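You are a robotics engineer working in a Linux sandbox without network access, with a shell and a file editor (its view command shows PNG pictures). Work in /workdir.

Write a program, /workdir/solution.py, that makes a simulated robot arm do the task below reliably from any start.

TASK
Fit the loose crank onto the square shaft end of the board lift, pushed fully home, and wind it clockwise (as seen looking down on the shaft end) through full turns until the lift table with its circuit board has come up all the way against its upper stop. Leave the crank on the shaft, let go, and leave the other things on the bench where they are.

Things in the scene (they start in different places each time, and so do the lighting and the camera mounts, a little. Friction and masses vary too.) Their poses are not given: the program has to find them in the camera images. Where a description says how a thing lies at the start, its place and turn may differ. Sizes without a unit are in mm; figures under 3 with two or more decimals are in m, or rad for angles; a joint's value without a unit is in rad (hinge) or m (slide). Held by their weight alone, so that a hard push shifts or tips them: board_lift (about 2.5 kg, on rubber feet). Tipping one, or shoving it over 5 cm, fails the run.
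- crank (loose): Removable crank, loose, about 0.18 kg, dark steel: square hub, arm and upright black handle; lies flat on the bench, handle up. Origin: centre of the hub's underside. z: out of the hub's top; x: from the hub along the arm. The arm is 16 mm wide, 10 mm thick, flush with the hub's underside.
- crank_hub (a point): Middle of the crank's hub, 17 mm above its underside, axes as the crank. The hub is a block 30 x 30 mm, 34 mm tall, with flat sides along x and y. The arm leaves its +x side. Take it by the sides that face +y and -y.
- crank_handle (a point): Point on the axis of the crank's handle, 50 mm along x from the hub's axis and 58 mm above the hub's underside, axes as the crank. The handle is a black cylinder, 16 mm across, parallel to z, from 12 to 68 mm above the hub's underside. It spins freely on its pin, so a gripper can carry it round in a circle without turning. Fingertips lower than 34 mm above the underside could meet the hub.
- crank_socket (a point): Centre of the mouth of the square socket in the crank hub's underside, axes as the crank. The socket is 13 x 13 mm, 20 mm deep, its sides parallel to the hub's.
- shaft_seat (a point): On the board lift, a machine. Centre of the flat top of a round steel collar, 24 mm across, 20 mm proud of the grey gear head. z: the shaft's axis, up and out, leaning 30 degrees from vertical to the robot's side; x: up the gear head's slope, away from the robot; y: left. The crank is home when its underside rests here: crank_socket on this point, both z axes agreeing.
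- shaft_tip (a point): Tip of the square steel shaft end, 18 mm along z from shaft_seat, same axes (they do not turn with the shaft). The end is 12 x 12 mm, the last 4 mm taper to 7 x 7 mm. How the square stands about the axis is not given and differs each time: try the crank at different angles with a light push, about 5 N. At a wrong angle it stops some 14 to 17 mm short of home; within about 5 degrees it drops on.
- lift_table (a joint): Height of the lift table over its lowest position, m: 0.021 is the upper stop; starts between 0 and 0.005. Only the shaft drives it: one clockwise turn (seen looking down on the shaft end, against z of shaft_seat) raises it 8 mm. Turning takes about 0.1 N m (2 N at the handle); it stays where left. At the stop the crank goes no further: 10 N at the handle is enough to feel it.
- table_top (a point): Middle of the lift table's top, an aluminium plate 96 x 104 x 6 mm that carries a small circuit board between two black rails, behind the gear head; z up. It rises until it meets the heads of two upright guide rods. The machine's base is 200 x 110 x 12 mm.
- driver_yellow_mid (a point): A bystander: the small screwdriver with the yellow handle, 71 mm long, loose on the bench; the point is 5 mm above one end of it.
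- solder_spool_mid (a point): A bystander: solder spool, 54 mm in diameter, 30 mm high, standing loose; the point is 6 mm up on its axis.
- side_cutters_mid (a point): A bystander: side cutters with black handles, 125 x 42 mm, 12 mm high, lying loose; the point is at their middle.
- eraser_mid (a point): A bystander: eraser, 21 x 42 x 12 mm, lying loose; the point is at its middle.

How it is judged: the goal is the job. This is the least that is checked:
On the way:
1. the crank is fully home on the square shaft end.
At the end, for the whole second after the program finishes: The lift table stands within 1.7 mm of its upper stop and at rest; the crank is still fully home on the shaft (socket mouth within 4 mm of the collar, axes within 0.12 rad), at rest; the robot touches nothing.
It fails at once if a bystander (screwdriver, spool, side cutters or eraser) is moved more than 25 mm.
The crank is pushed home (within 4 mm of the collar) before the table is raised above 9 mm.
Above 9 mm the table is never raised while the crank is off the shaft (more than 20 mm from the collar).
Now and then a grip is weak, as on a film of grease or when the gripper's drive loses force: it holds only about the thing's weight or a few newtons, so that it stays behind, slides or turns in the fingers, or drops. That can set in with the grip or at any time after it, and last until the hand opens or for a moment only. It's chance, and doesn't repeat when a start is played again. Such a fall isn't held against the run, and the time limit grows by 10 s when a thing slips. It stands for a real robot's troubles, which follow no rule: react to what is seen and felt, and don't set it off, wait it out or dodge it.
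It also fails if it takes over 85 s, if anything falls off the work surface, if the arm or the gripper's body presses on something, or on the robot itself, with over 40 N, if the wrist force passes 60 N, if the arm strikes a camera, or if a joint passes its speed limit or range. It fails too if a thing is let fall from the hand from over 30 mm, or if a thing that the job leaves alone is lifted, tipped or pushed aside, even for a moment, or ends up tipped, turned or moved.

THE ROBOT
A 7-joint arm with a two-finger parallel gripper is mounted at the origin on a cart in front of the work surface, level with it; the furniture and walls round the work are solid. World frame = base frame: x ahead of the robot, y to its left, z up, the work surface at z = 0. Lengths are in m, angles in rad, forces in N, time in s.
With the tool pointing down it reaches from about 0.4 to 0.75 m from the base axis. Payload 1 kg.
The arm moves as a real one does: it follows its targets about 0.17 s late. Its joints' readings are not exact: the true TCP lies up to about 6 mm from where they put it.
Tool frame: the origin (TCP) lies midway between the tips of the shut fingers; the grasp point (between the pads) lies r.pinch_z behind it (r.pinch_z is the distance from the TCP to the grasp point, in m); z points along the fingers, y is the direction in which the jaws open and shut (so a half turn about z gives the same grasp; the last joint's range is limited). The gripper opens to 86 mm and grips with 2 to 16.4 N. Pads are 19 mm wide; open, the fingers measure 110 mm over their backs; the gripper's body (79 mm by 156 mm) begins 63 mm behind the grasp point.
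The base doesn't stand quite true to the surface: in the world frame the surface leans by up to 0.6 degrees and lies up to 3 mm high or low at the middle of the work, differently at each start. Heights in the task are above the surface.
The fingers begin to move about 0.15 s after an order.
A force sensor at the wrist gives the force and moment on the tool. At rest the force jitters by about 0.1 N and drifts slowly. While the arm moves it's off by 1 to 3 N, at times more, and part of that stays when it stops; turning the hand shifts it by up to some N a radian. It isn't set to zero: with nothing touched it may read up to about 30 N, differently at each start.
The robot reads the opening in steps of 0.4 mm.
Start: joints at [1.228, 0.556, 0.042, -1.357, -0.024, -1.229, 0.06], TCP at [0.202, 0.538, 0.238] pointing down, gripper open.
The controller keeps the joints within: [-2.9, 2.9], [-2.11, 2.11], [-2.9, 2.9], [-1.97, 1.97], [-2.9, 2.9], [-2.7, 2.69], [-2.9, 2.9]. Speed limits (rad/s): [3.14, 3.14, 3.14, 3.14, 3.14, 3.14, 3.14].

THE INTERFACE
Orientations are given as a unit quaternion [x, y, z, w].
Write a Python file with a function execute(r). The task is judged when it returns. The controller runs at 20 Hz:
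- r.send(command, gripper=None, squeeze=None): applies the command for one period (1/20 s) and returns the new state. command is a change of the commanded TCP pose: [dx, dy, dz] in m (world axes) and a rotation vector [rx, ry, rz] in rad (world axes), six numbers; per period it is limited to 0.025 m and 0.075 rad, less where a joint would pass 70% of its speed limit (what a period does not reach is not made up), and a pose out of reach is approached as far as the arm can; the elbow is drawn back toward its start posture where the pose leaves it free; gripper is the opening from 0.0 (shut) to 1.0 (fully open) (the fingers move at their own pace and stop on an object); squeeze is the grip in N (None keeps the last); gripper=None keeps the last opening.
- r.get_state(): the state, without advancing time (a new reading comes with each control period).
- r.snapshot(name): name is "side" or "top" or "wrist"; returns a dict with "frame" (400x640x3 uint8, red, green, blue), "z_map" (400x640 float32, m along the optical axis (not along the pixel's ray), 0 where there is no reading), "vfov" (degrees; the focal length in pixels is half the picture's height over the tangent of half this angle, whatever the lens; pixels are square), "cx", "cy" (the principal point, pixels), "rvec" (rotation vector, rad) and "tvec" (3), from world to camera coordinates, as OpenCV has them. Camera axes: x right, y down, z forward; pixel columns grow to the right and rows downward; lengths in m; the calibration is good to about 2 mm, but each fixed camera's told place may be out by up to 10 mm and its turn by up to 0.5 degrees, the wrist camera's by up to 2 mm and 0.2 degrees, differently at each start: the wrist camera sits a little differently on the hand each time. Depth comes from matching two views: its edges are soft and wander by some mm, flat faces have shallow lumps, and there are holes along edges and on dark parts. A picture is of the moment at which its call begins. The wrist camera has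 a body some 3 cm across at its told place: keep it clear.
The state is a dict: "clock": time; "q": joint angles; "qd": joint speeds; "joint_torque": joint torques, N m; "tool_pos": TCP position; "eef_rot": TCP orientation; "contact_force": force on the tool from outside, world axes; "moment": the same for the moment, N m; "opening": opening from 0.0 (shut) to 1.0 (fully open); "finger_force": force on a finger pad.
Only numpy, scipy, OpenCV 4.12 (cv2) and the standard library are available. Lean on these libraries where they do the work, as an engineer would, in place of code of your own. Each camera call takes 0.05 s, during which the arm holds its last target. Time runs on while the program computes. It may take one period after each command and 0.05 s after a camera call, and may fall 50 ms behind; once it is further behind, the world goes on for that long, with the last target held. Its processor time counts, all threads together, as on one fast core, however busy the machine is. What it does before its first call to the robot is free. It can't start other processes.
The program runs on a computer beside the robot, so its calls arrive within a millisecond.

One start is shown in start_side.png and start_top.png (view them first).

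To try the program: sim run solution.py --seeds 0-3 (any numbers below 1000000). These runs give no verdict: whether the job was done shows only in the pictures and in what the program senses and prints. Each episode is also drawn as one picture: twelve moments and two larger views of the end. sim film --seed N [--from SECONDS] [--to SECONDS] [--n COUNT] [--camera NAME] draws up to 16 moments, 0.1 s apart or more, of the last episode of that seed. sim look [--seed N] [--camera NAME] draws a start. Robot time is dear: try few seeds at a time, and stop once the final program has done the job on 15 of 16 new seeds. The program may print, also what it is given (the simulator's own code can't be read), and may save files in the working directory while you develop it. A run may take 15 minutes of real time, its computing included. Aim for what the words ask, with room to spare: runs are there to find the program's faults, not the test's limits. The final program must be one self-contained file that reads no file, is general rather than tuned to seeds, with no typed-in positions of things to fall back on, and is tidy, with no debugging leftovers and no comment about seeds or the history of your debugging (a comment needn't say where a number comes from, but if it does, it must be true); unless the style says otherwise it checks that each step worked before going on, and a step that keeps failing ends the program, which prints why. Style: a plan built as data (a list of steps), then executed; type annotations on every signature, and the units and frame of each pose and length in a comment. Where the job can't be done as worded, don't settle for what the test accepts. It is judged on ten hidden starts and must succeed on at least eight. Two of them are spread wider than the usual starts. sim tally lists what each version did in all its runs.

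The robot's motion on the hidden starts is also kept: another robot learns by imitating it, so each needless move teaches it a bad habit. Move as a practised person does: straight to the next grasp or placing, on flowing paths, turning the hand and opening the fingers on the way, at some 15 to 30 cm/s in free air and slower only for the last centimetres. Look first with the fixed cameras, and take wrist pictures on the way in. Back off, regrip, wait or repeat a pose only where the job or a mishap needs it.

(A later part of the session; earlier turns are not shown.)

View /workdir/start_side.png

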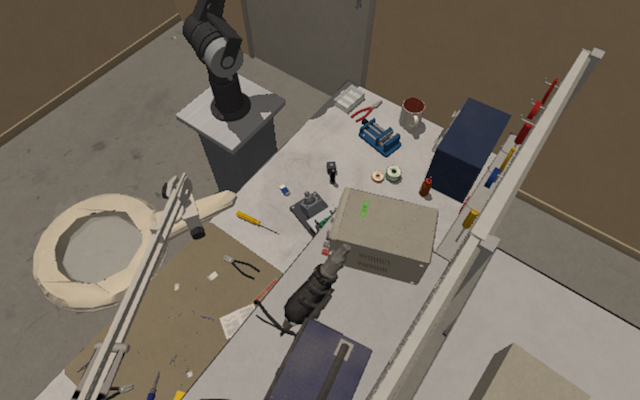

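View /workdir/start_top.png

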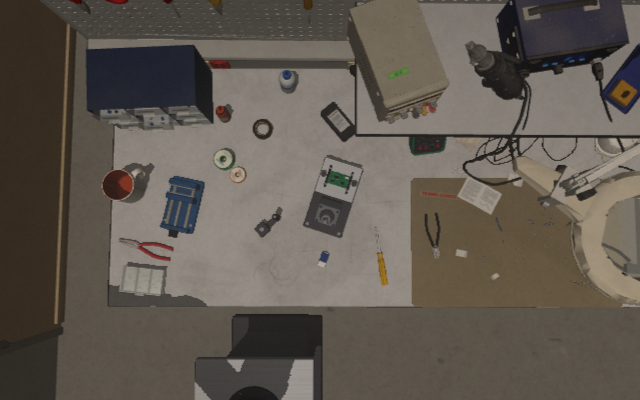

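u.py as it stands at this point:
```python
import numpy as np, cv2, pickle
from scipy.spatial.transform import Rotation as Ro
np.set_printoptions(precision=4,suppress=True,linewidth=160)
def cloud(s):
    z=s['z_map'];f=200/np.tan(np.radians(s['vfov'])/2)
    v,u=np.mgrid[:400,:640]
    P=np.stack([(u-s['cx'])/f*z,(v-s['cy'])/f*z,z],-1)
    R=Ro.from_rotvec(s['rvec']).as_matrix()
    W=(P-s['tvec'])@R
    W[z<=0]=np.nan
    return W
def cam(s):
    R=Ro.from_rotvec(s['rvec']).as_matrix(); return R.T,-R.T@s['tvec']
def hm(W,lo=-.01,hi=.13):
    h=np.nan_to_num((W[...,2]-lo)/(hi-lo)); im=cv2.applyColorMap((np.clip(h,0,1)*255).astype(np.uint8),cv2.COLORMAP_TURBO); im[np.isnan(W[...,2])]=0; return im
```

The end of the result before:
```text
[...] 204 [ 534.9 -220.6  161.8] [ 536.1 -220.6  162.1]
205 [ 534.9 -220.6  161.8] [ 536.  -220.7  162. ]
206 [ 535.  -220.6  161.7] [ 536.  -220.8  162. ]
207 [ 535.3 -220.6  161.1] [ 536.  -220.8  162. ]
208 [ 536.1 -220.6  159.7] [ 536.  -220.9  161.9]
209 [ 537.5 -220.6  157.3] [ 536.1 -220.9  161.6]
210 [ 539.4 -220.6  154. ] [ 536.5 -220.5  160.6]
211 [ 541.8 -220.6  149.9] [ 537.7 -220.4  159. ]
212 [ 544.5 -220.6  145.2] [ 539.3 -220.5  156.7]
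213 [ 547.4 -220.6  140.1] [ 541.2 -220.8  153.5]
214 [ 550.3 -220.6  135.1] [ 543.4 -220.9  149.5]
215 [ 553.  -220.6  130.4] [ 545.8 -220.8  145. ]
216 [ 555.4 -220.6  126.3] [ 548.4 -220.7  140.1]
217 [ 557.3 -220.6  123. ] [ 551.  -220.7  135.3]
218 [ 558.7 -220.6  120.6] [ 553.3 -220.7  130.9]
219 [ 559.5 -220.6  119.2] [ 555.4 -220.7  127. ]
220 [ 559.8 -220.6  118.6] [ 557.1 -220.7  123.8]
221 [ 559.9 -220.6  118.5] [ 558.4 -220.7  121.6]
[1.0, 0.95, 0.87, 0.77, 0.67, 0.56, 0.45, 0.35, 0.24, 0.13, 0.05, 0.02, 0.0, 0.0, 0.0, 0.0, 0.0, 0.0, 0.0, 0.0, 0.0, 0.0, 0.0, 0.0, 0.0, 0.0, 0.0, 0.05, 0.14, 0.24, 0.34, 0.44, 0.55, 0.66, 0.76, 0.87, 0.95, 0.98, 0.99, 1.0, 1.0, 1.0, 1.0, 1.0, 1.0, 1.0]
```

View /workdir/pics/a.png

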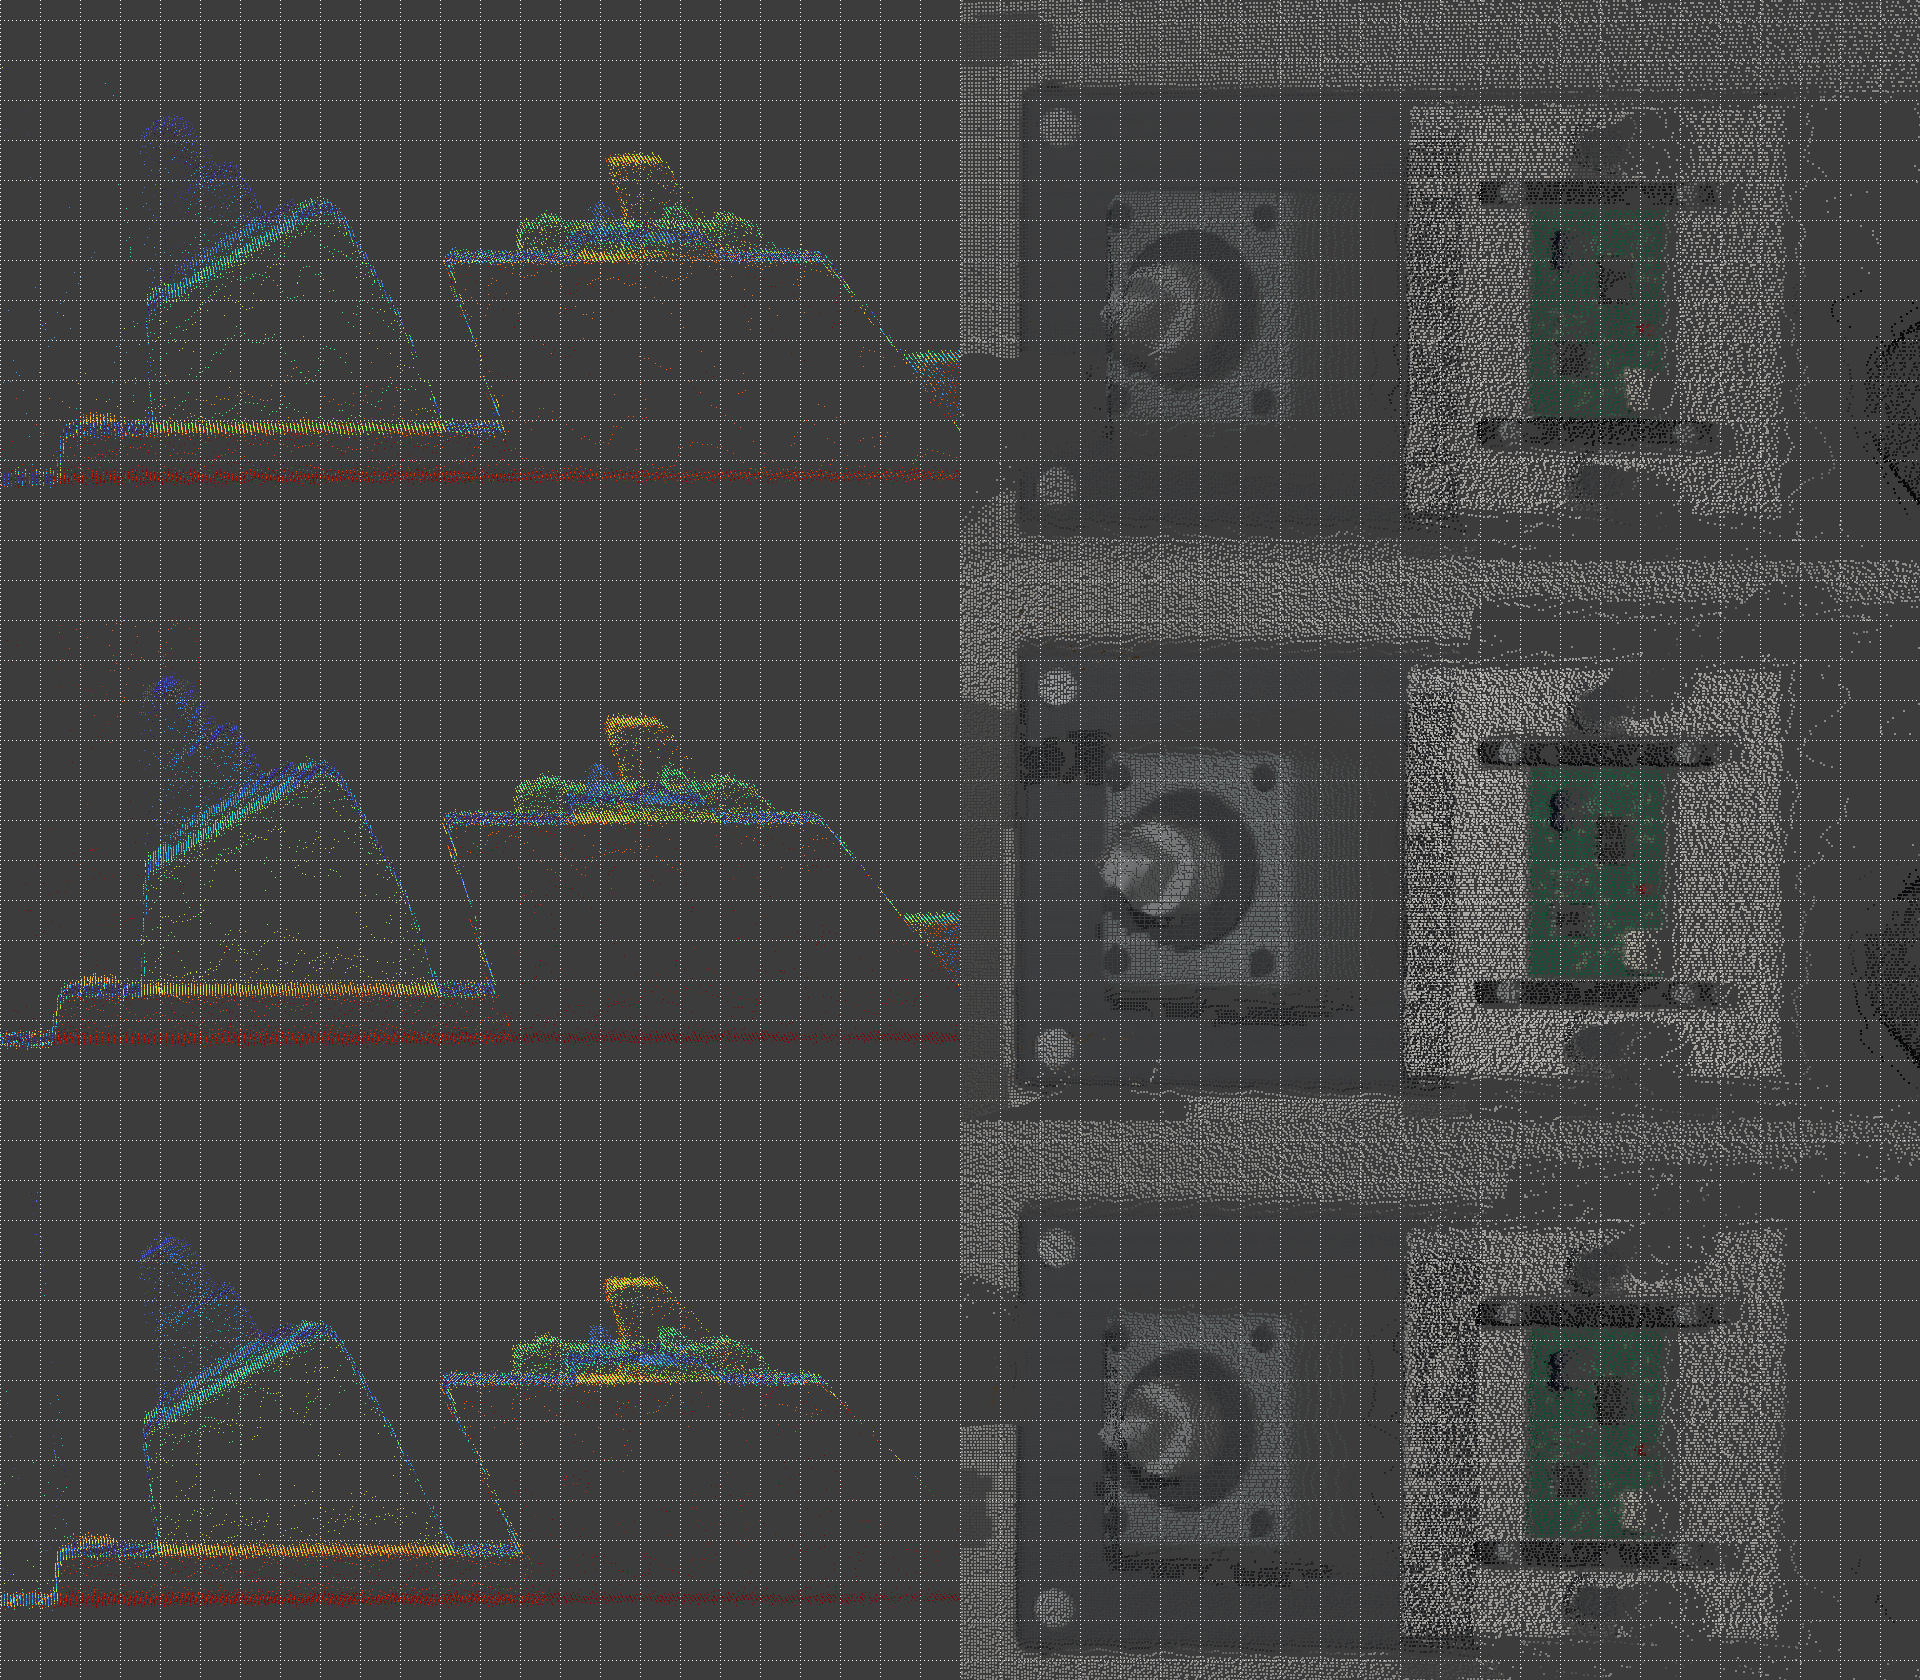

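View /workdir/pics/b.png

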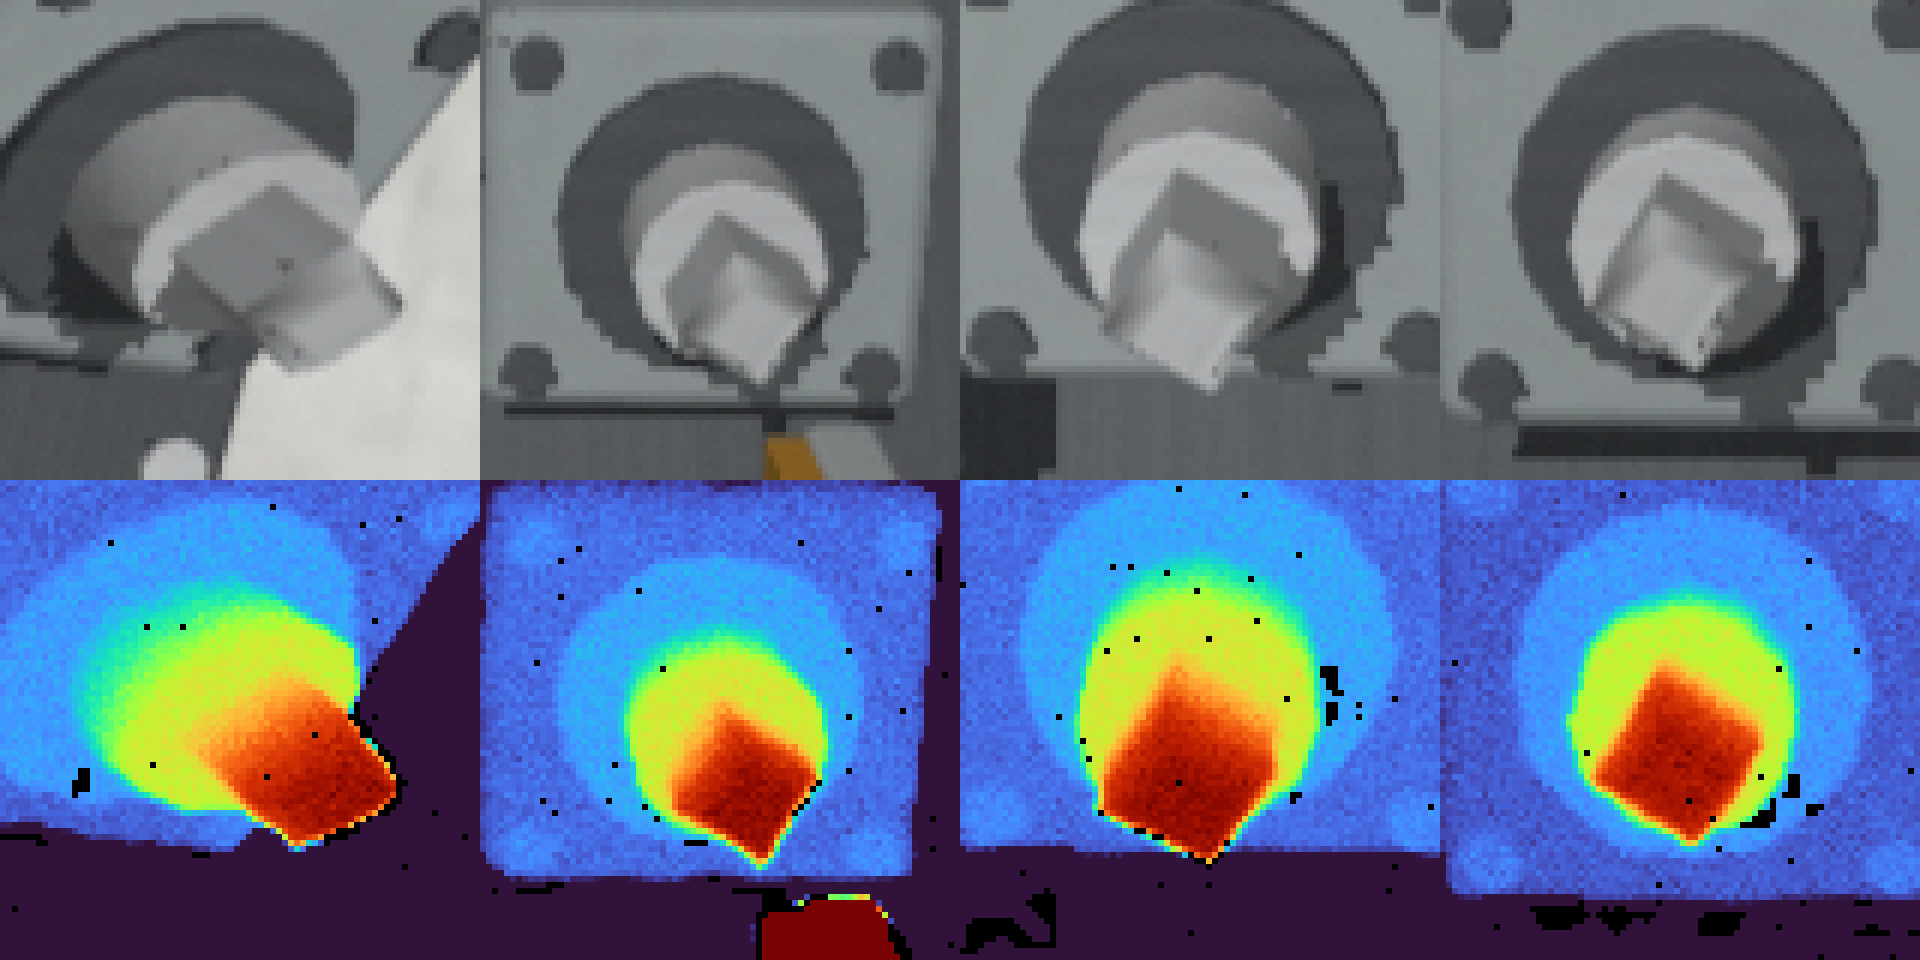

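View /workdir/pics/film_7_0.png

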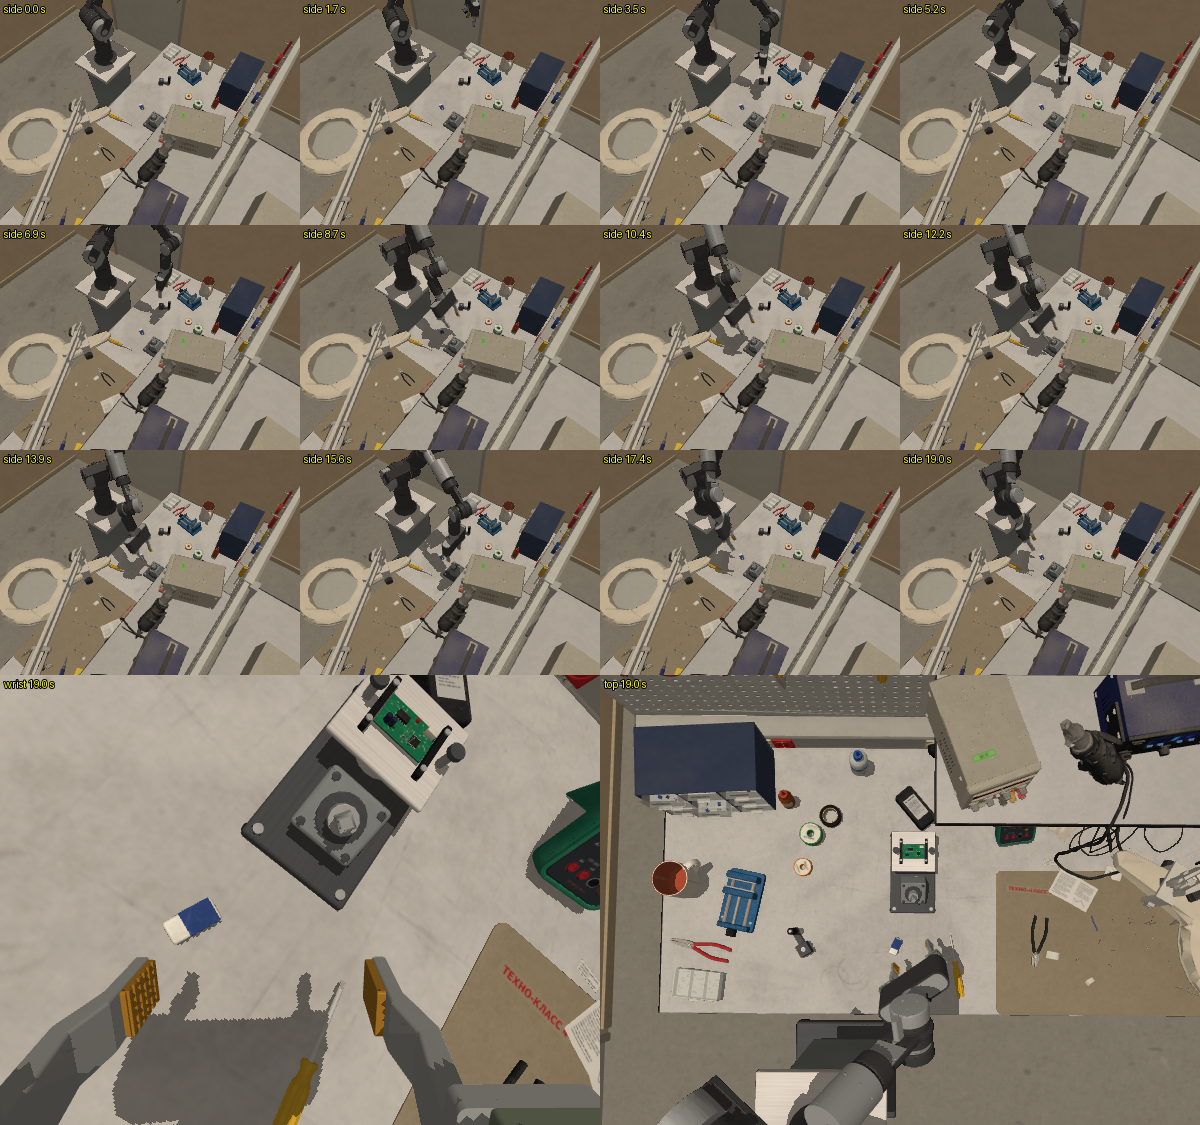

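```bash
cd /workdir; cat > kin.py <<'E'
from u import *
from scipy.optimize import least_squares
log,pics=pickle.load(open('data/ex1.pkl','rb'))
Q=np.array([s['q'] for s,_,_ in log]);P=np.array([s['tool_pos'] for s,_,_ in log]);RR=Ro.from_quat([s['eef_rot'] for s,_,_ in log])
import itertools
for sg in itertools.product((1,-1),repeat=3):
    sg=[1,1,sg[0],-1,sg[1],-1,sg[2]]
    R=Ro.identity(len(Q));Rs=[]
    for i,a in enumerate('zyzyzyz'):
        R=R*Ro.from_euler(a,sg[i]*Q[:,i]);Rs.append(R.as_matrix())
    D=R.inv()*RR;print(sg,np.abs((D*D[0].inv()).as_rotvec()).max(),D[0].as_rotvec())
    A=np.concatenate([Rs[0][:,:,:],Rs[1][:,:,[0,2]],Rs[2][:,:,:2],Rs[3][:,:,[0,2]],Rs[4][:,:,:2],Rs[5][:,:,[0,2]],Rs[6][:,:,:2]],2).reshape(-1,15)
    x=np.linalg.lstsq(A,P.ravel(),rcond=1e-6)[0];print(x,np.abs(A@x-P.ravel()).max())
E
python3 kin.py
```

```text
[1, 1, 1, -1, 1, -1, 1] 6.7014472753857985e-16 [ 0.      0.     -3.1416]
[ 0.      0.0943  0.2822 -0.      0.4531  0.     -0.0725 -0.      0.3519  0.     -0.0459 -0.      0.3092  0.      0.    ] 1.0824674490095276e-15
[1, 1, 1, -1, 1, -1, -1] 3.0847236294010507 [ 0.     0.    -3.021]
[-0.      0.0943  0.2822  0.      0.4531  0.     -0.0725 -0.      0.3519  0.     -0.0459 -0.      0.3092 -0.      0.    ] 1.1102230246251565e-15
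[1, 1, 1, -1, -1, -1, 1] 1.6611852636820188 [-0.0038 -0.0633  3.1265]
[-0.0367  0.0762  0.2614  0.1702  0.4494 -0.1227  0.0261  0.2134  0.4142 -0.1896 -0.1113  0.0549  0.2212 -0.0008 -0.0131] 0.02522644472833624
[1, 1, 1, -1, -1, -1, -1] 2.344239885533275 [ 0.      0.0617 -3.0349]
[-0.0403  0.082   0.2471  0.1692  0.4636 -0.1384 -0.0003  0.192   0.3971 -0.1811 -0.1018  0.0133  0.2458  0.0169 -0.0048] 0.025342763651655276
[1, 1, -1, -1, 1, -1, 1] 0.6568576317087058 [0.0014 0.0706 3.0666]
[ 0.027  -0.1402  0.306   0.9504  0.4465 -0.956   0.1557 -0.0084  0.3564  0.0284 -0.0362 -0.0174  0.3079  0.0366  0.0038] 0.03700586104066167
[1, 1, -1, -1, 1, -1, -1] 3.06513794367841 [ 0.0028 -0.0712 -3.0944]
[ 0.0327 -0.1287  0.3159  0.9468  0.4356 -0.9346  0.1242  0.0489  0.3736 -0.0188 -0.0327  0.0382  0.2831  0.0109  0.0114] 0.0378190954623529
[1, 1, -1, -1, -1, -1, 1] 2.400886648663366 [0.0005 0.0083 3.053 ]
[ 0.0331 -0.1208  0.362   0.817   0.4419 -0.8077  0.1653  0.3219  0.3862 -0.2717 -0.0667  0.0352  0.3165  0.019   0.0082] 0.026160992598723398
[1, 1, -1, -1, -1, -1, -1] 1.9568859418350548 [-0.     -0.0085 -3.1096]
[ 0.0162 -0.15    0.3498  0.8306  0.4317 -0.8137  0.1905  0.2514  0.3922 -0.1999 -0.0788  0.0188  0.2894  0.0262  0.0151] 0.024710977967702663
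```

```bash
cd /workdir; cat > p1.py <<'E'
from u import *
import time
from scipy import ndimage
from scipy.optimize import least_squares
def plane(P):
    z0=np.median(P[abs(P[:,2])<.025,2]);c=np.array([0,0,z0]);A=np.c_[P[:,:2],np.ones(len(P))]
    for tol in (.012,.007,.005):
        k=abs(A@c-P[:,2])<tol;c=np.linalg.lstsq(A[k],P[k,2],rcond=None)[0]
    return c
def lift_h(x,y):
    h=np.where((abs(x)<.1)&(abs(y)<.055),.012,0.)
    h=np.where((abs(x-.045)<.048)&(abs(y)<.052),.058,h)
    h=np.where((x>-.078)&(x<-.015)&(abs(y)<.029),np.minimum(.057+(x+.055)*.577,.069-(x+.034)*1.2),h)
    return np.where(np.hypot(x+.068,y)<.011,.082,h)
def crank_h(x,y):
    h=np.where((x>0)&(x<.058)&(abs(y)<.008),.01,0.)
    h=np.where((abs(x)<.015)&(abs(y)<.015),.034,h)
    return np.where(np.hypot(x-.05,y)<.008,.06,h)
for i in range(6):
    d=pickle.load(open(f'data/g{i}.pkl','rb'));t0=time.time();P=cloud(d['top']).reshape(-1,3)
    lo=np.array([.28,-.5]);hi=np.array([.88,.4]);c=.004
    P=P[(P[:,:2]>lo).all(1)&(P[:,:2]<hi).all(1)];pl=plane(P[::7]);h=P[:,2]-P[:,:2]@pl[:2]-pl[2]
    k=(h<.12)&(h>-.015);P=P[k];h=h[k]
    n=np.ceil((hi-lo)/c).astype(int);ij=((P[:,:2]-lo)/c).astype(int);f=ij[:,0]*n[1]+ij[:,1]
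    cnt=np.bincount(f,minlength=n.prod()).reshape(n);H=(np.bincount(f,h,n.prod()).reshape(n)/np.maximum(cnt,1)).astype(np.float32);V=(cnt>0).astype(np.float32)
    out=[]
    for fn,rad,box,yaws in ((lift_h,.125,(-.108,.108,.063),np.arange(-60,61,6)),(crank_h,.075,(-.024,.068,.024),np.arange(-180,180,12))):
        m=int(rad/c);gx,gy=np.mgrid[-m:m+1,-m:m+1]*c;res=[];best=None
        for a in np.radians(yaws):
            x=gx*np.cos(a)+gy*np.sin(a);y=-gx*np.sin(a)+gy*np.cos(a)
            T=cv2.GaussianBlur(fn(x,y).astype(np.float32),(3,3),.7);M=((x>box[0])&(x<box[1])&(abs(y)<box[2])).astype(np.float32)
            S=(2*cv2.filter2D(H,-1,T*M)-cv2.filter2D(H*H,-1,M)-cv2.filter2D(V,-1,T*T*M))/(T*T*M).sum()-.5*(1-cv2.filter2D(V,-1,T*T*M)/(T*T*M).sum())
            best=S if best is None else np.maximum(best,S)
            j=np.unravel_index(S.argmax(),S.shape);res.append((S[j],*(lo+(np.array(j)+.5)*c),np.degrees(a)))
        b=max(res);j=((np.array(b[1:3])-lo)/c).astype(int);best[max(j[0]-15,0):j[0]+15,j[1]-15:j[1]+15]=-9
        out+=[np.array(b),best.max()]
    a=np.radians(out[0][3]);print(*out,'seat',out[0][1:3]-.065*np.array([np.cos(a),np.sin(a)]),round(time.time()-t0,3))
E
python3 p1.py
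cat > reach.py <<'E'
from u import *
from scipy.optimize import least_squares
sg=[1,1,1,-1,1,-1,1];off=[[0,.0943,.2822],[0,0,.4531],[0,-.0725,0],[0,0,.3519],[0,-.0459,0],[0,0,.3092],[0,0,0]]
def fk(q):
    R=Ro.identity();p=np.zeros(3)
    for i,a in enumerate('zyzyzyz'):
        R=R*Ro.from_euler(a,sg[i]*q[i]);p=p+R.apply(off[i])
    return p,R*Ro.from_euler('z',np.pi)
q0=np.array([-.3,.55,.04,-1.6,0,-.8,0]);lim=np.array([2.9,2.11,2.9,1.97,2.9,2.69,2.9])
def ik(p,R):
    def res(q):
        a,b=fk(q);return np.r_[(a-p)*100,(b*R.inv()).as_rotvec()*30,.1*(q[2]-.04),.03*q[4]]
    o=least_squares(res,q0,bounds=(-lim,lim));return o.x,abs(o.fun[:6]).max()
for seat in ([.52,-.16],[.55,-.13],[.49,-.12]):
  for yaw in (-20,20):
    for pitch in (0,14):
      for spin in (-45,0,45):
        Rs=Ro.from_euler('ZY',[yaw,-30],degrees=True);R=Rs*Ro.from_euler('ZYX',[spin,pitch,180],degrees=True)
        q,e=ik(np.r_[seat,.075]+Rs.apply([0,0,.035]),R);print(seat,yaw,pitch,spin,q.round(2),round(e,3))
E
python3 reach.py
```

```text
[-0.0295  0.642  -0.222   0.    ] -0.40176868 [-0.2534  0.454   0.042  36.    ] -0.49333352 seat [ 0.577 -0.222] 0.535
[-0.03   0.55  -0.226  6.   ] -0.38966823 [-0.1658  0.454  -0.034  24.    ] -0.5 seat [ 0.4854 -0.2328] 0.503
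[ -0.0251   0.598   -0.226  -18.    ] -0.39129072 [ -0.1947   0.466    0.046  -24.    ] -0.44669023 seat [ 0.5362 -0.2059] 0.524
[-0.0236  0.634  -0.138  18.    ] -0.38991556 [-0.1489  0.462   0.022   0.    ] -0.49368843 seat [ 0.5722 -0.1581] 0.508
[ -0.0264   0.626   -0.23   -18.    ] -0.38828638 [-0.1691  0.478   0.054  36.    ] -0.47635365 seat [ 0.5642 -0.2099] 0.517
[ -0.0334   0.594   -0.202  -12.    ] -0.39008012 [ -0.1149   0.49    -0.042  -60.    ] -0.4968586 seat [ 0.5304 -0.1885] 0.512
[0.52, -0.16] -20 0 -45 [ 0.05  0.61 -0.46 -1.97  1.24 -0.23 -0.3 ] 0.001
[0.52, -0.16] -20 0 0 [ 0.05  0.61 -0.46 -1.97  1.24 -0.23 -1.08] 0.001
[0.52, -0.16] -20 0 45 [ 0.05  0.61 -0.46 -1.97  1.24 -0.23 -1.87] 0.001
[0.52, -0.16] -20 14 -45 [-0.39  0.5   0.03 -1.97  0.47 -0.37  0.31] 0.0
[0.52, -0.16] -20 14 0 [-0.23  0.51  0.   -1.97 -0.09 -0.39  0.2 ] 0.0
[0.52, -0.16] -20 14 45 [ 0.12  0.61 -0.32 -1.97 -0.23 -0.29 -0.29] 0.0
[0.52, -0.16] 20 0 -45 [-0.6   0.52  0.09 -1.96  0.87 -0.46 -0.84] 0.0
[0.52, -0.16] 20 0 0 [-0.6   0.52  0.09 -1.96  0.87 -0.46 -1.63] 0.0
[0.52, -0.16] 20 0 45 [-0.6   0.52  0.09 -1.96  0.87 -0.46 -2.41] 0.0
[0.52, -0.16] 20 14 -45 [-0.55  0.59  0.07 -1.76  0.5  -0.75 -0.46] 0.0
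[0.52, -0.16] 20 14 0 [-0.43  0.53  0.06 -1.86  0.29 -0.56 -0.96] 0.0
[0.52, -0.16] 20 14 45 [-0.26  0.52 -0.09 -1.97  0.42 -0.3  -1.79] 0.0
[0.55, -0.13] -20 0 -45 [ 0.09  0.6  -0.32 -1.97  0.7  -0.11  0.33] 0.0
[0.55, -0.13] -20 0 0 [ 0.09  0.6  -0.32 -1.97  0.7  -0.11 -0.46] 0.0
[0.55, -0.13] -20 0 45 [ 0.09  0.6  -0.32 -1.97  0.7  -0.11 -1.24] 0.0
[0.55, -0.13] -20 14 -45 [-0.33  0.51  0.08 -1.95  0.32 -0.34  0.54] 0.0
[0.55, -0.13] -20 14 0 [-0.17  0.54  0.02 -1.92 -0.16 -0.42  0.33] 0.0
[0.55, -0.13] -20 14 45 [ 0.04  0.58 -0.13 -1.97 -0.58 -0.36  0.07] 0.0
[0.55, -0.13] 20 0 -45 [-0.51  0.53  0.1  -1.93  0.83 -0.42 -0.72] 0.0
[0.55, -0.13] 20 0 0 [-0.51  0.53  0.1  -1.93  0.83 -0.42 -1.51] 0.0
[0.55, -0.13] 20 0 45 [-0.51  0.53  0.1  -1.93  0.83 -0.42 -2.29] 0.0
[0.55, -0.13] 20 14 -45 [-0.47  0.61  0.07 -1.72  0.49 -0.74 -0.37] 0.0
[0.55, -0.13] 20 14 0 [-0.35  0.56  0.06 -1.81  0.25 -0.56 -0.85] 0.0
[0.55, -0.13] 20 14 45 [-0.24  0.52  0.01 -1.97  0.14 -0.27 -1.44] 0.0
[0.49, -0.12] -20 0 -45 [ 0.52  1.18 -1.33 -1.97  1.81 -0.99 -0.46] 0.273
[0.49, -0.12] -20 0 0 [ 0.52  1.18 -1.33 -1.97  1.81 -0.99 -1.25] 0.273
[0.49, -0.12] -20 0 45 [ 0.52  1.18 -1.33 -1.97  1.81 -0.99 -2.03] 0.273
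[0.49, -0.12] -20 14 -45 [-0.05  0.55 -0.37 -1.97  0.92 -0.45 -0.04] 0.001
[0.49, -0.12] -20 14 0 [ 0.08  0.55 -0.32 -1.97  0.31 -0.39 -0.09] 0.0
[0.49, -0.12] -20 14 45 [ 0.39  0.68 -0.57 -1.97  0.24 -0.3  -0.63] 0.0
[0.49, -0.12] 20 0 -45 [-0.2   0.6  -0.43 -1.97  1.27 -0.66 -1.15] 0.001
[0.49, -0.12] 20 0 0 [-0.2   0.6  -0.43 -1.97  1.27 -0.66 -1.93] 0.001
[0.49, -0.12] 20 0 45 [-0.2   0.6  -0.43 -1.97  1.27 -0.66 -2.72] 0.001
[0.49, -0.12] 20 14 -45 [-0.51  0.52  0.07 -1.9   0.55 -0.68 -0.48] 0.0
[0.49, -0.12] 20 14 0 [-0.34  0.48  0.01 -1.97  0.35 -0.5  -0.97] 0.0
[0.49, -0.12] 20 14 45 [ 0.06  0.58 -0.46 -1.97  0.91 -0.39 -2.19] 0.001
```

```bash
cd /workdir; cat > core.py <<'E'
from __future__ import annotations

from dataclasses import dataclass, field
from typing import Any, Callable

import cv2
import numpy as np
from scipy import ndimage
from scipy.optimize import least_squares
from scipy.spatial.transform import Rotation

Array = np.ndarray
DT = 0.05
UP = np.array([0.0, 0.0, 1.0])

def turn(axes, *degrees):
    return Rotation.from_euler(axes, degrees if len(degrees) > 1 else degrees[0], degrees=True)

@dataclass(frozen=True)
class Pose:
    p: Array
    R: Rotation = field(default_factory=Rotation.identity)
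    def __mul__(self, other):
        return Pose(self.p + self.R.apply(other.p), self.R * other.R)
    def inv(self):
        return Pose(-self.R.inv().apply(self.p), self.R.inv())
    def at(self, x=0.0, y=0.0, z=0.0):
        return self.p + self.R.apply([x, y, z])
    def local(self, points):
        return (points - self.p) @ self.R.as_matrix()
    def moved(self, d):
        return Pose(self.p + d, self.R)
    @property
    def z(self):
        return self.R.apply(UP)

class View:
    def __init__(self, shot):
        self.depth = shot["z_map"]
        self.grey = cv2.cvtColor(shot["frame"], cv2.COLOR_RGB2GRAY)
        self.focal = self.depth.shape[0] / 2 / np.tan(np.radians(shot["vfov"]) / 2)
        self.centre = np.array([shot["cx"], shot["cy"]])
        self.camera = Pose(np.asarray(shot["tvec"]), Rotation.from_rotvec(shot["rvec"])).inv()
    def pixel(self, point):
        c = self.camera.local(point)
        return self.centre + self.focal * c[..., :2] / c[..., 2:]
    def rays(self, pixels):
        xy = (pixels - self.centre) / self.focal
        return np.concatenate([xy, np.ones_like(xy[..., :1])], -1) @ self.camera.R.as_matrix().T
    def cloud(self, around=None, radius=0.0, stride=1):
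        size = np.array(self.depth.shape[::-1])
        lo, hi = np.zeros(2, int), size
        if around is not None:
            half = 1.3 * self.focal * radius / max(self.camera.local(around)[2], radius)
            lo, hi = (np.clip(self.pixel(around) + s * half, 0, size).astype(int) for s in (-1, 1))
        v, u = np.mgrid[lo[1]:hi[1]:stride, lo[0]:hi[0]:stride].reshape(2, -1)
        z = self.depth[v, u]
        return self.camera.p + self.rays(np.c_[u, v][z > 0]) * z[z > 0, None]

def bench_plane(points):
    basis = np.c_[points[:, :2], np.ones(len(points))]
    plane = np.array([0.0, 0.0, np.median(points[abs(points[:, 2]) < 0.025, 2])])
    for tolerance in (0.012, 0.007, 0.004):
        near = abs(basis @ plane - points[:, 2]) < tolerance
        plane = np.linalg.lstsq(basis[near], points[near, 2], rcond=None)[0]
    return plane

def lift_relief(x, y):
    h = np.where((abs(x) < 0.100) & (abs(y) < 0.055), 0.012, 0.0)
    h = np.where((abs(x - 0.045) < 0.048) & (abs(y) < 0.052), 0.058, h)
    head = np.minimum(0.057 + 0.577 * (x + 0.055), 0.069 - 1.2 * (x + 0.034))
    h = np.where((x > -0.078) & (x < -0.015) & (abs(y) < 0.029), head, h)
    h = np.where(np.hypot(x + 0.068, y) < 0.011, 0.082, h)
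    return h, (abs(x) < 0.108) & (abs(y) < 0.063)

def crank_relief(x, y):
    h = np.where((x > 0) & (x < 0.058) & (abs(y) < 0.008), 0.010, 0.0)
    h = np.where((abs(x) < 0.015) & (abs(y) < 0.015), 0.034, h)
    h = np.where(np.hypot(x - 0.050, y) < 0.008, 0.064, h)
    return h, (x > -0.024) & (x < 0.068) & (abs(y) < 0.024)

class HeightMap:
    def __init__(self, points, lo, hi, cell):
        self.lo, self.cell = lo, cell
        points = points[((points[:, :2] > lo) & (points[:, :2] < hi)).all(1)]
        self.plane = bench_plane(points[::5])
        h = points[:, 2] - points[:, :2] @ self.plane[:2] - self.plane[2]
        shape = np.ceil((hi - lo) / cell).astype(int) + 1
        low = (h < 0.12) & (h > -0.015)
        index = np.ravel_multi_index(np.rint((points[low, :2] - lo) / cell).astype(int).T, shape)
        count = np.bincount(index, minlength=shape.prod()).reshape(shape)
        mean = np.bincount(index, h[low], shape.prod()).reshape(shape) / np.maximum(count, 1)
        gap, nearest = ndimage.distance_transform_edt(count == 0, return_indices=True)
        self.h = np.where(gap < 1.5, mean[tuple(nearest)], 0.0).astype(np.float32)

    def find(self, relief, reach, yaws):
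        n = int(reach / self.cell)
        gx, gy = np.mgrid[-n:n + 1, -n:n + 1] * self.cell
        def template(yaw):
            h, mask = relief(gx * np.cos(yaw) + gy * np.sin(yaw), gy * np.cos(yaw) - gx * np.sin(yaw))
            return cv2.GaussianBlur(h.astype(np.float32), (0, 0), 0.8), mask.astype(np.float32)
        candidates = []
        for yaw in yaws:
            h, mask = template(yaw)
            cost = cv2.filter2D(self.h ** 2, -1, mask) - 2 * cv2.filter2D(self.h, -1, h * mask)
            cost /= (h * h * mask).sum()
            candidates.append((cost.min(), *np.unravel_index(cost.argmin(), cost.shape), yaw))
        h, mask = template(0.0)
        x, y, h = gx[mask > 0] / self.cell, gy[mask > 0] / self.cell, h[mask > 0]
        smooth = cv2.GaussianBlur(self.h, (0, 0), 0.7).astype(float)
        def misfit(v):
            c, s = np.cos(v[2]), np.sin(v[2])
            return ndimage.map_coordinates(smooth, [v[0] + c * x - s * y, v[1] + s * x + c * y], order=1) - h
        fit = least_squares(lambda v: 100*misfit(v), np.array(min(candidates)[1:], float), x_scale=[1, 1, 0.1], max_nfev=15)
        xy = self.lo + fit.x[:2] * self.cell
        pose = Pose(np.r_[xy, xy @ self.plane[:2] + self.plane[2]], Rotation.from_euler("z", fit.x[2]))
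        return pose, float((misfit(fit.x) ** 2).sum() / (h ** 2).sum())

@dataclass
class Stroke:
    shift: Array
    twist: Array
    start: float
    duration: float
    def share(self, t):
        ramp = min(0.5, self.duration / 2)
        def rise(u):
            u = max(u, 0.0)
            return u - ramp / 2 if u > ramp else u / 2 - ramp / (2 * np.pi) * np.sin(np.pi * u / ramp)
        cruise = self.duration - ramp
        return (rise(t - self.start) - rise(t - self.start - cruise)) / cruise

class Arm:
    def __init__(self, r):
        self.r = r
        self.state = r.get_state()
        self.target = self.pose
        self.sent = [self.target] * 5
        self.opening = 1.0
        self.squeeze = 16.4
        self.restart()
    @property
    def pose(self):
        return Pose(np.array(self.state["tool_pos"]), Rotation.from_quat(self.state["eef_rot"]))
    def restart(self):
        self.origin = self.goal = self.target
        self.strokes = []
        self.time = 0.0
    def send(self, pose, free=False):
        step = np.r_[pose.p - self.target.p, (pose.R * self.target.R.inv()).as_rotvec()]
        if free:
            due, now = self.sent[-4], self.pose
            due2 = self.sent[-5]
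            step += 0.08 * np.r_[0.8*due.p+0.2*due2.p - now.p, 0.8*(due.R * now.R.inv()).as_rotvec()+0.2*(due2.R * now.R.inv()).as_rotvec()]
        self.state = self.r.send(step, gripper=self.opening, squeeze=self.squeeze)
        self.target = pose
        self.sent = self.sent[1:] + [pose]
    @property
    def left(self):
        return max((s.start + s.duration for s in self.strokes), default=0.0) - self.time
    def add(self, goal, speed=0.26, overlap=0.0, duration=None):
        shift, twist = goal.p - self.goal.p, (goal.R * self.goal.R.inv()).as_rotvec()
        if duration is None:
            cruise = max(np.linalg.norm(shift) / speed, np.linalg.norm(twist) / 1.0, 0.15)
            duration = cruise + min(cruise, 0.5)
        self.strokes.append(Stroke(shift, twist, self.time + max(self.left - overlap, 0.0), duration))
        self.goal = goal
    def run(self, until=0.0):
        while self.left > until + 1e-6:
            self.time += DT
            p, R = self.origin.p, self.origin.R
            for s in self.strokes:
                a = s.share(self.time)
                p, R = p + a * s.shift, Rotation.from_rotvec(a * s.twist) * R
            self.send(Pose(p, R), free=True)
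    def hold(self, seconds, free=False):
        for _ in range(round(seconds / DT)):
            self.send(self.target, free)
E
cat > rec.py <<'E'

import pickle as _pk, os as _os, time as _tm
class _Rec:
    def __init__(s,r): s.r=r; s.log=[]; s.pics=[]; s.pinch_z=r.pinch_z
    def get_state(s): return s.r.get_state()
    def send(s,c,gripper=None,squeeze=None):
        st=s.r.send(c,gripper=gripper,squeeze=squeeze); s.log.append((st,np.array(c),gripper,squeeze)); return st
    def snapshot(s,n):
        st=s.r.get_state(); p=s.r.snapshot(n); s.pics.append(dict(p,state=st,name=n)); return p
_ex=execute
def execute(r):
    q=_Rec(r)
    try: _ex(q)
    finally:
        n='data/r%d.pkl'%(_tm.time_ns()//1000%10**10); _pk.dump((q.log,q.pics),open(n,'wb')); print('saved',n)
E
cat > t1.py <<'E'
from u import *; from core import *; import time
for i in range(6):
    d=pickle.load(open(f'data/g{i}.pkl','rb'));t0=time.time()
    m=HeightMap(View(d['top']).cloud(),np.array([.28,-.5]),np.array([.85,.4]),.004)
    for a in (m.find(lift_relief,.125,np.radians(np.arange(-60,61,10))),m.find(crank_relief,.075,np.radians(np.arange(-180,180,15)))): print(a[0].p,a[0].R.as_euler('zyx',True)[0].round(1),round(a[1],3),end=' ')
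    print(time.time()-t0)
log,pics=pickle.load(open('data/ex1.pkl','rb'))
for i in (0,1,2,3):
    t0=time.time();c=np.array([.455,.04,0]);m=HeightMap(View(pics[i]).cloud(c+[0,0,.02],.09),c[:2]-.09,c[:2]+.09,.002)
    a=m.find(crank_relief,.075,np.radians([20,30,40]));print(a[0].p,a[0].R.as_euler('zyx',True)[0].round(1),round(a[1],3),time.time()-t0)
E
python3 t1.py
cat core.py - rec.py > ex2.py <<'E'
def execute(r):
    arm=Arm(r)
    m=HeightMap(View(r.snapshot('top')).cloud(),np.array([.28,-.5]),np.array([.85,.4]),.004)
    lift,_=m.find(lift_relief,.125,np.radians(np.arange(-60,61,10)));crank,_=m.find(crank_relief,.075,np.radians(np.arange(-180,180,15)))
    G=Pose(np.array([0,0,.025]),turn('YX',15,180))*Pose(np.array([0,0,r.pinch_z]))
    g=crank*G;arm.opening=.62
    arm.add(g.moved(-.11*g.z));arm.add(g,speed=.13,overlap=.7)
    c0=crank
    for u in (1.4,.9):
        arm.run(u);v=View(r.snapshot('wrist'));c=crank.at(.02)
        crank,e=HeightMap(v.cloud(c+[0,0,.02],.08),c[:2]-.08,c[:2]+.08,.002).find(crank_relief,.075,[crank.R.as_euler('zyx')[0]])
        print(arm.state['clock'],crank.p,crank.R.as_euler('zyx',True),e)
        arm.add(crank*G,overlap=9,duration=.5)
    arm.run();arm.hold(.15,True);arm.opening=0;arm.hold(.6);r.snapshot('wrist')
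    seat=lift.moved(crank.p-c0.p)*Pose(np.array([-.065,0,.075]),turn('Y',-30));print(seat.p,lift.R.as_euler('zyx',True))
    arm.restart();arm.add(arm.goal.moved(.11*UP),speed=.2);arm.add((seat*G).moved(seat.z*.055),overlap=.55,speed=.2)
    arm.run(1.4);r.snapshot('wrist')
    for u in (.9,.6,.4,.2,0): arm.run(u);r.snapshot('wrist')
    arm.hold(.4,True);r.snapshot('wrist')
    arm.add((seat*G).moved(seat.z*.026),speed=.08);arm.run();arm.hold(.4,True);f0=arm.state['contact_force'].copy();print('push',arm.state['clock'])
    for i in range(80):
        arm.send(arm.target.moved(-seat.z*.0004))
        if (arm.state['contact_force']-f0)@seat.z>8:break
    arm.hold(.6);r.snapshot('wrist')
    for i in range(8): arm.send(arm.target.moved(seat.R.apply([0,.0003,0])))
    arm.hold(.5)
    for i in range(8): arm.send(arm.target.moved(seat.R.apply([0,-.0003,0])))
    arm.hold(.5)
    print(seat.R.as_quat())
E
sim run ex2.py --seeds 2
```

```text
[ 0.6428 -0.2201  0.0058] -0.7 0.017 [0.4543 0.0446 0.0077] 31.0 0.21 0.3177807331085205
[ 0.5502 -0.2249  0.0023] 3.7 0.02 [ 0.4539 -0.0356  0.0009] 27.7 0.161 0.3016843795776367
[ 0.5979 -0.2249  0.0049] -16.3 0.014 [0.465  0.0423 0.007 ] -16.0 0.14 0.3021376132965088
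[ 0.6338 -0.1391 -0.006 ] 18.2 0.016 [ 0.4635  0.0207 -0.0034] 4.7 0.112 0.29436182975769043
[ 0.6239 -0.2298 -0.0037] -17.3 0.016 [ 0.4771  0.0568 -0.0027] 34.5 0.165 0.2656261920928955
[ 0.5938 -0.2039 -0.0058] -9.5 0.019 [ 0.4902 -0.0433 -0.0043] -57.7 0.081 0.30234479904174805
[0.4474 0.0382 0.0067] 30.1 0.174 0.037113189697265625
[0.4467 0.038  0.0067] 30.2 0.276 0.04608798027038574
[0.4471 0.0387 0.0067] 30.5 0.196 0.03895998001098633
[0.4472 0.0397 0.0068] 30.0 0.401 0.03037428855895996
seed 2: ran (14.12 s, 0.12 s of it while the program computed)
  peaks (forces smoothed over 0.04 s; joint_speed as a share of its limit): {'wrist_N': 14.47, 'joint_speed': 0.18}
  printed:
    2.2167 [0.46061904 0.03330247 0.0031033 ] [-16.08568519   0.          -0.        ] 0.5146664146391693
    2.7667 [0.45807846 0.03391654 0.00271056] [-16.17819246   0.          -0.        ] 0.42658742441774183
    [ 0.52864252 -0.21494508  0.07563777] [-16.34664905   0.          -0.        ]
    push 8.6667
    [-0.03679581 -0.2561901  -0.13732384  0.95611446]
    saved data/r3851084813.pkl
seed 2 drawn, picture: /workdir/pics/film_8_2.png
1 run
```

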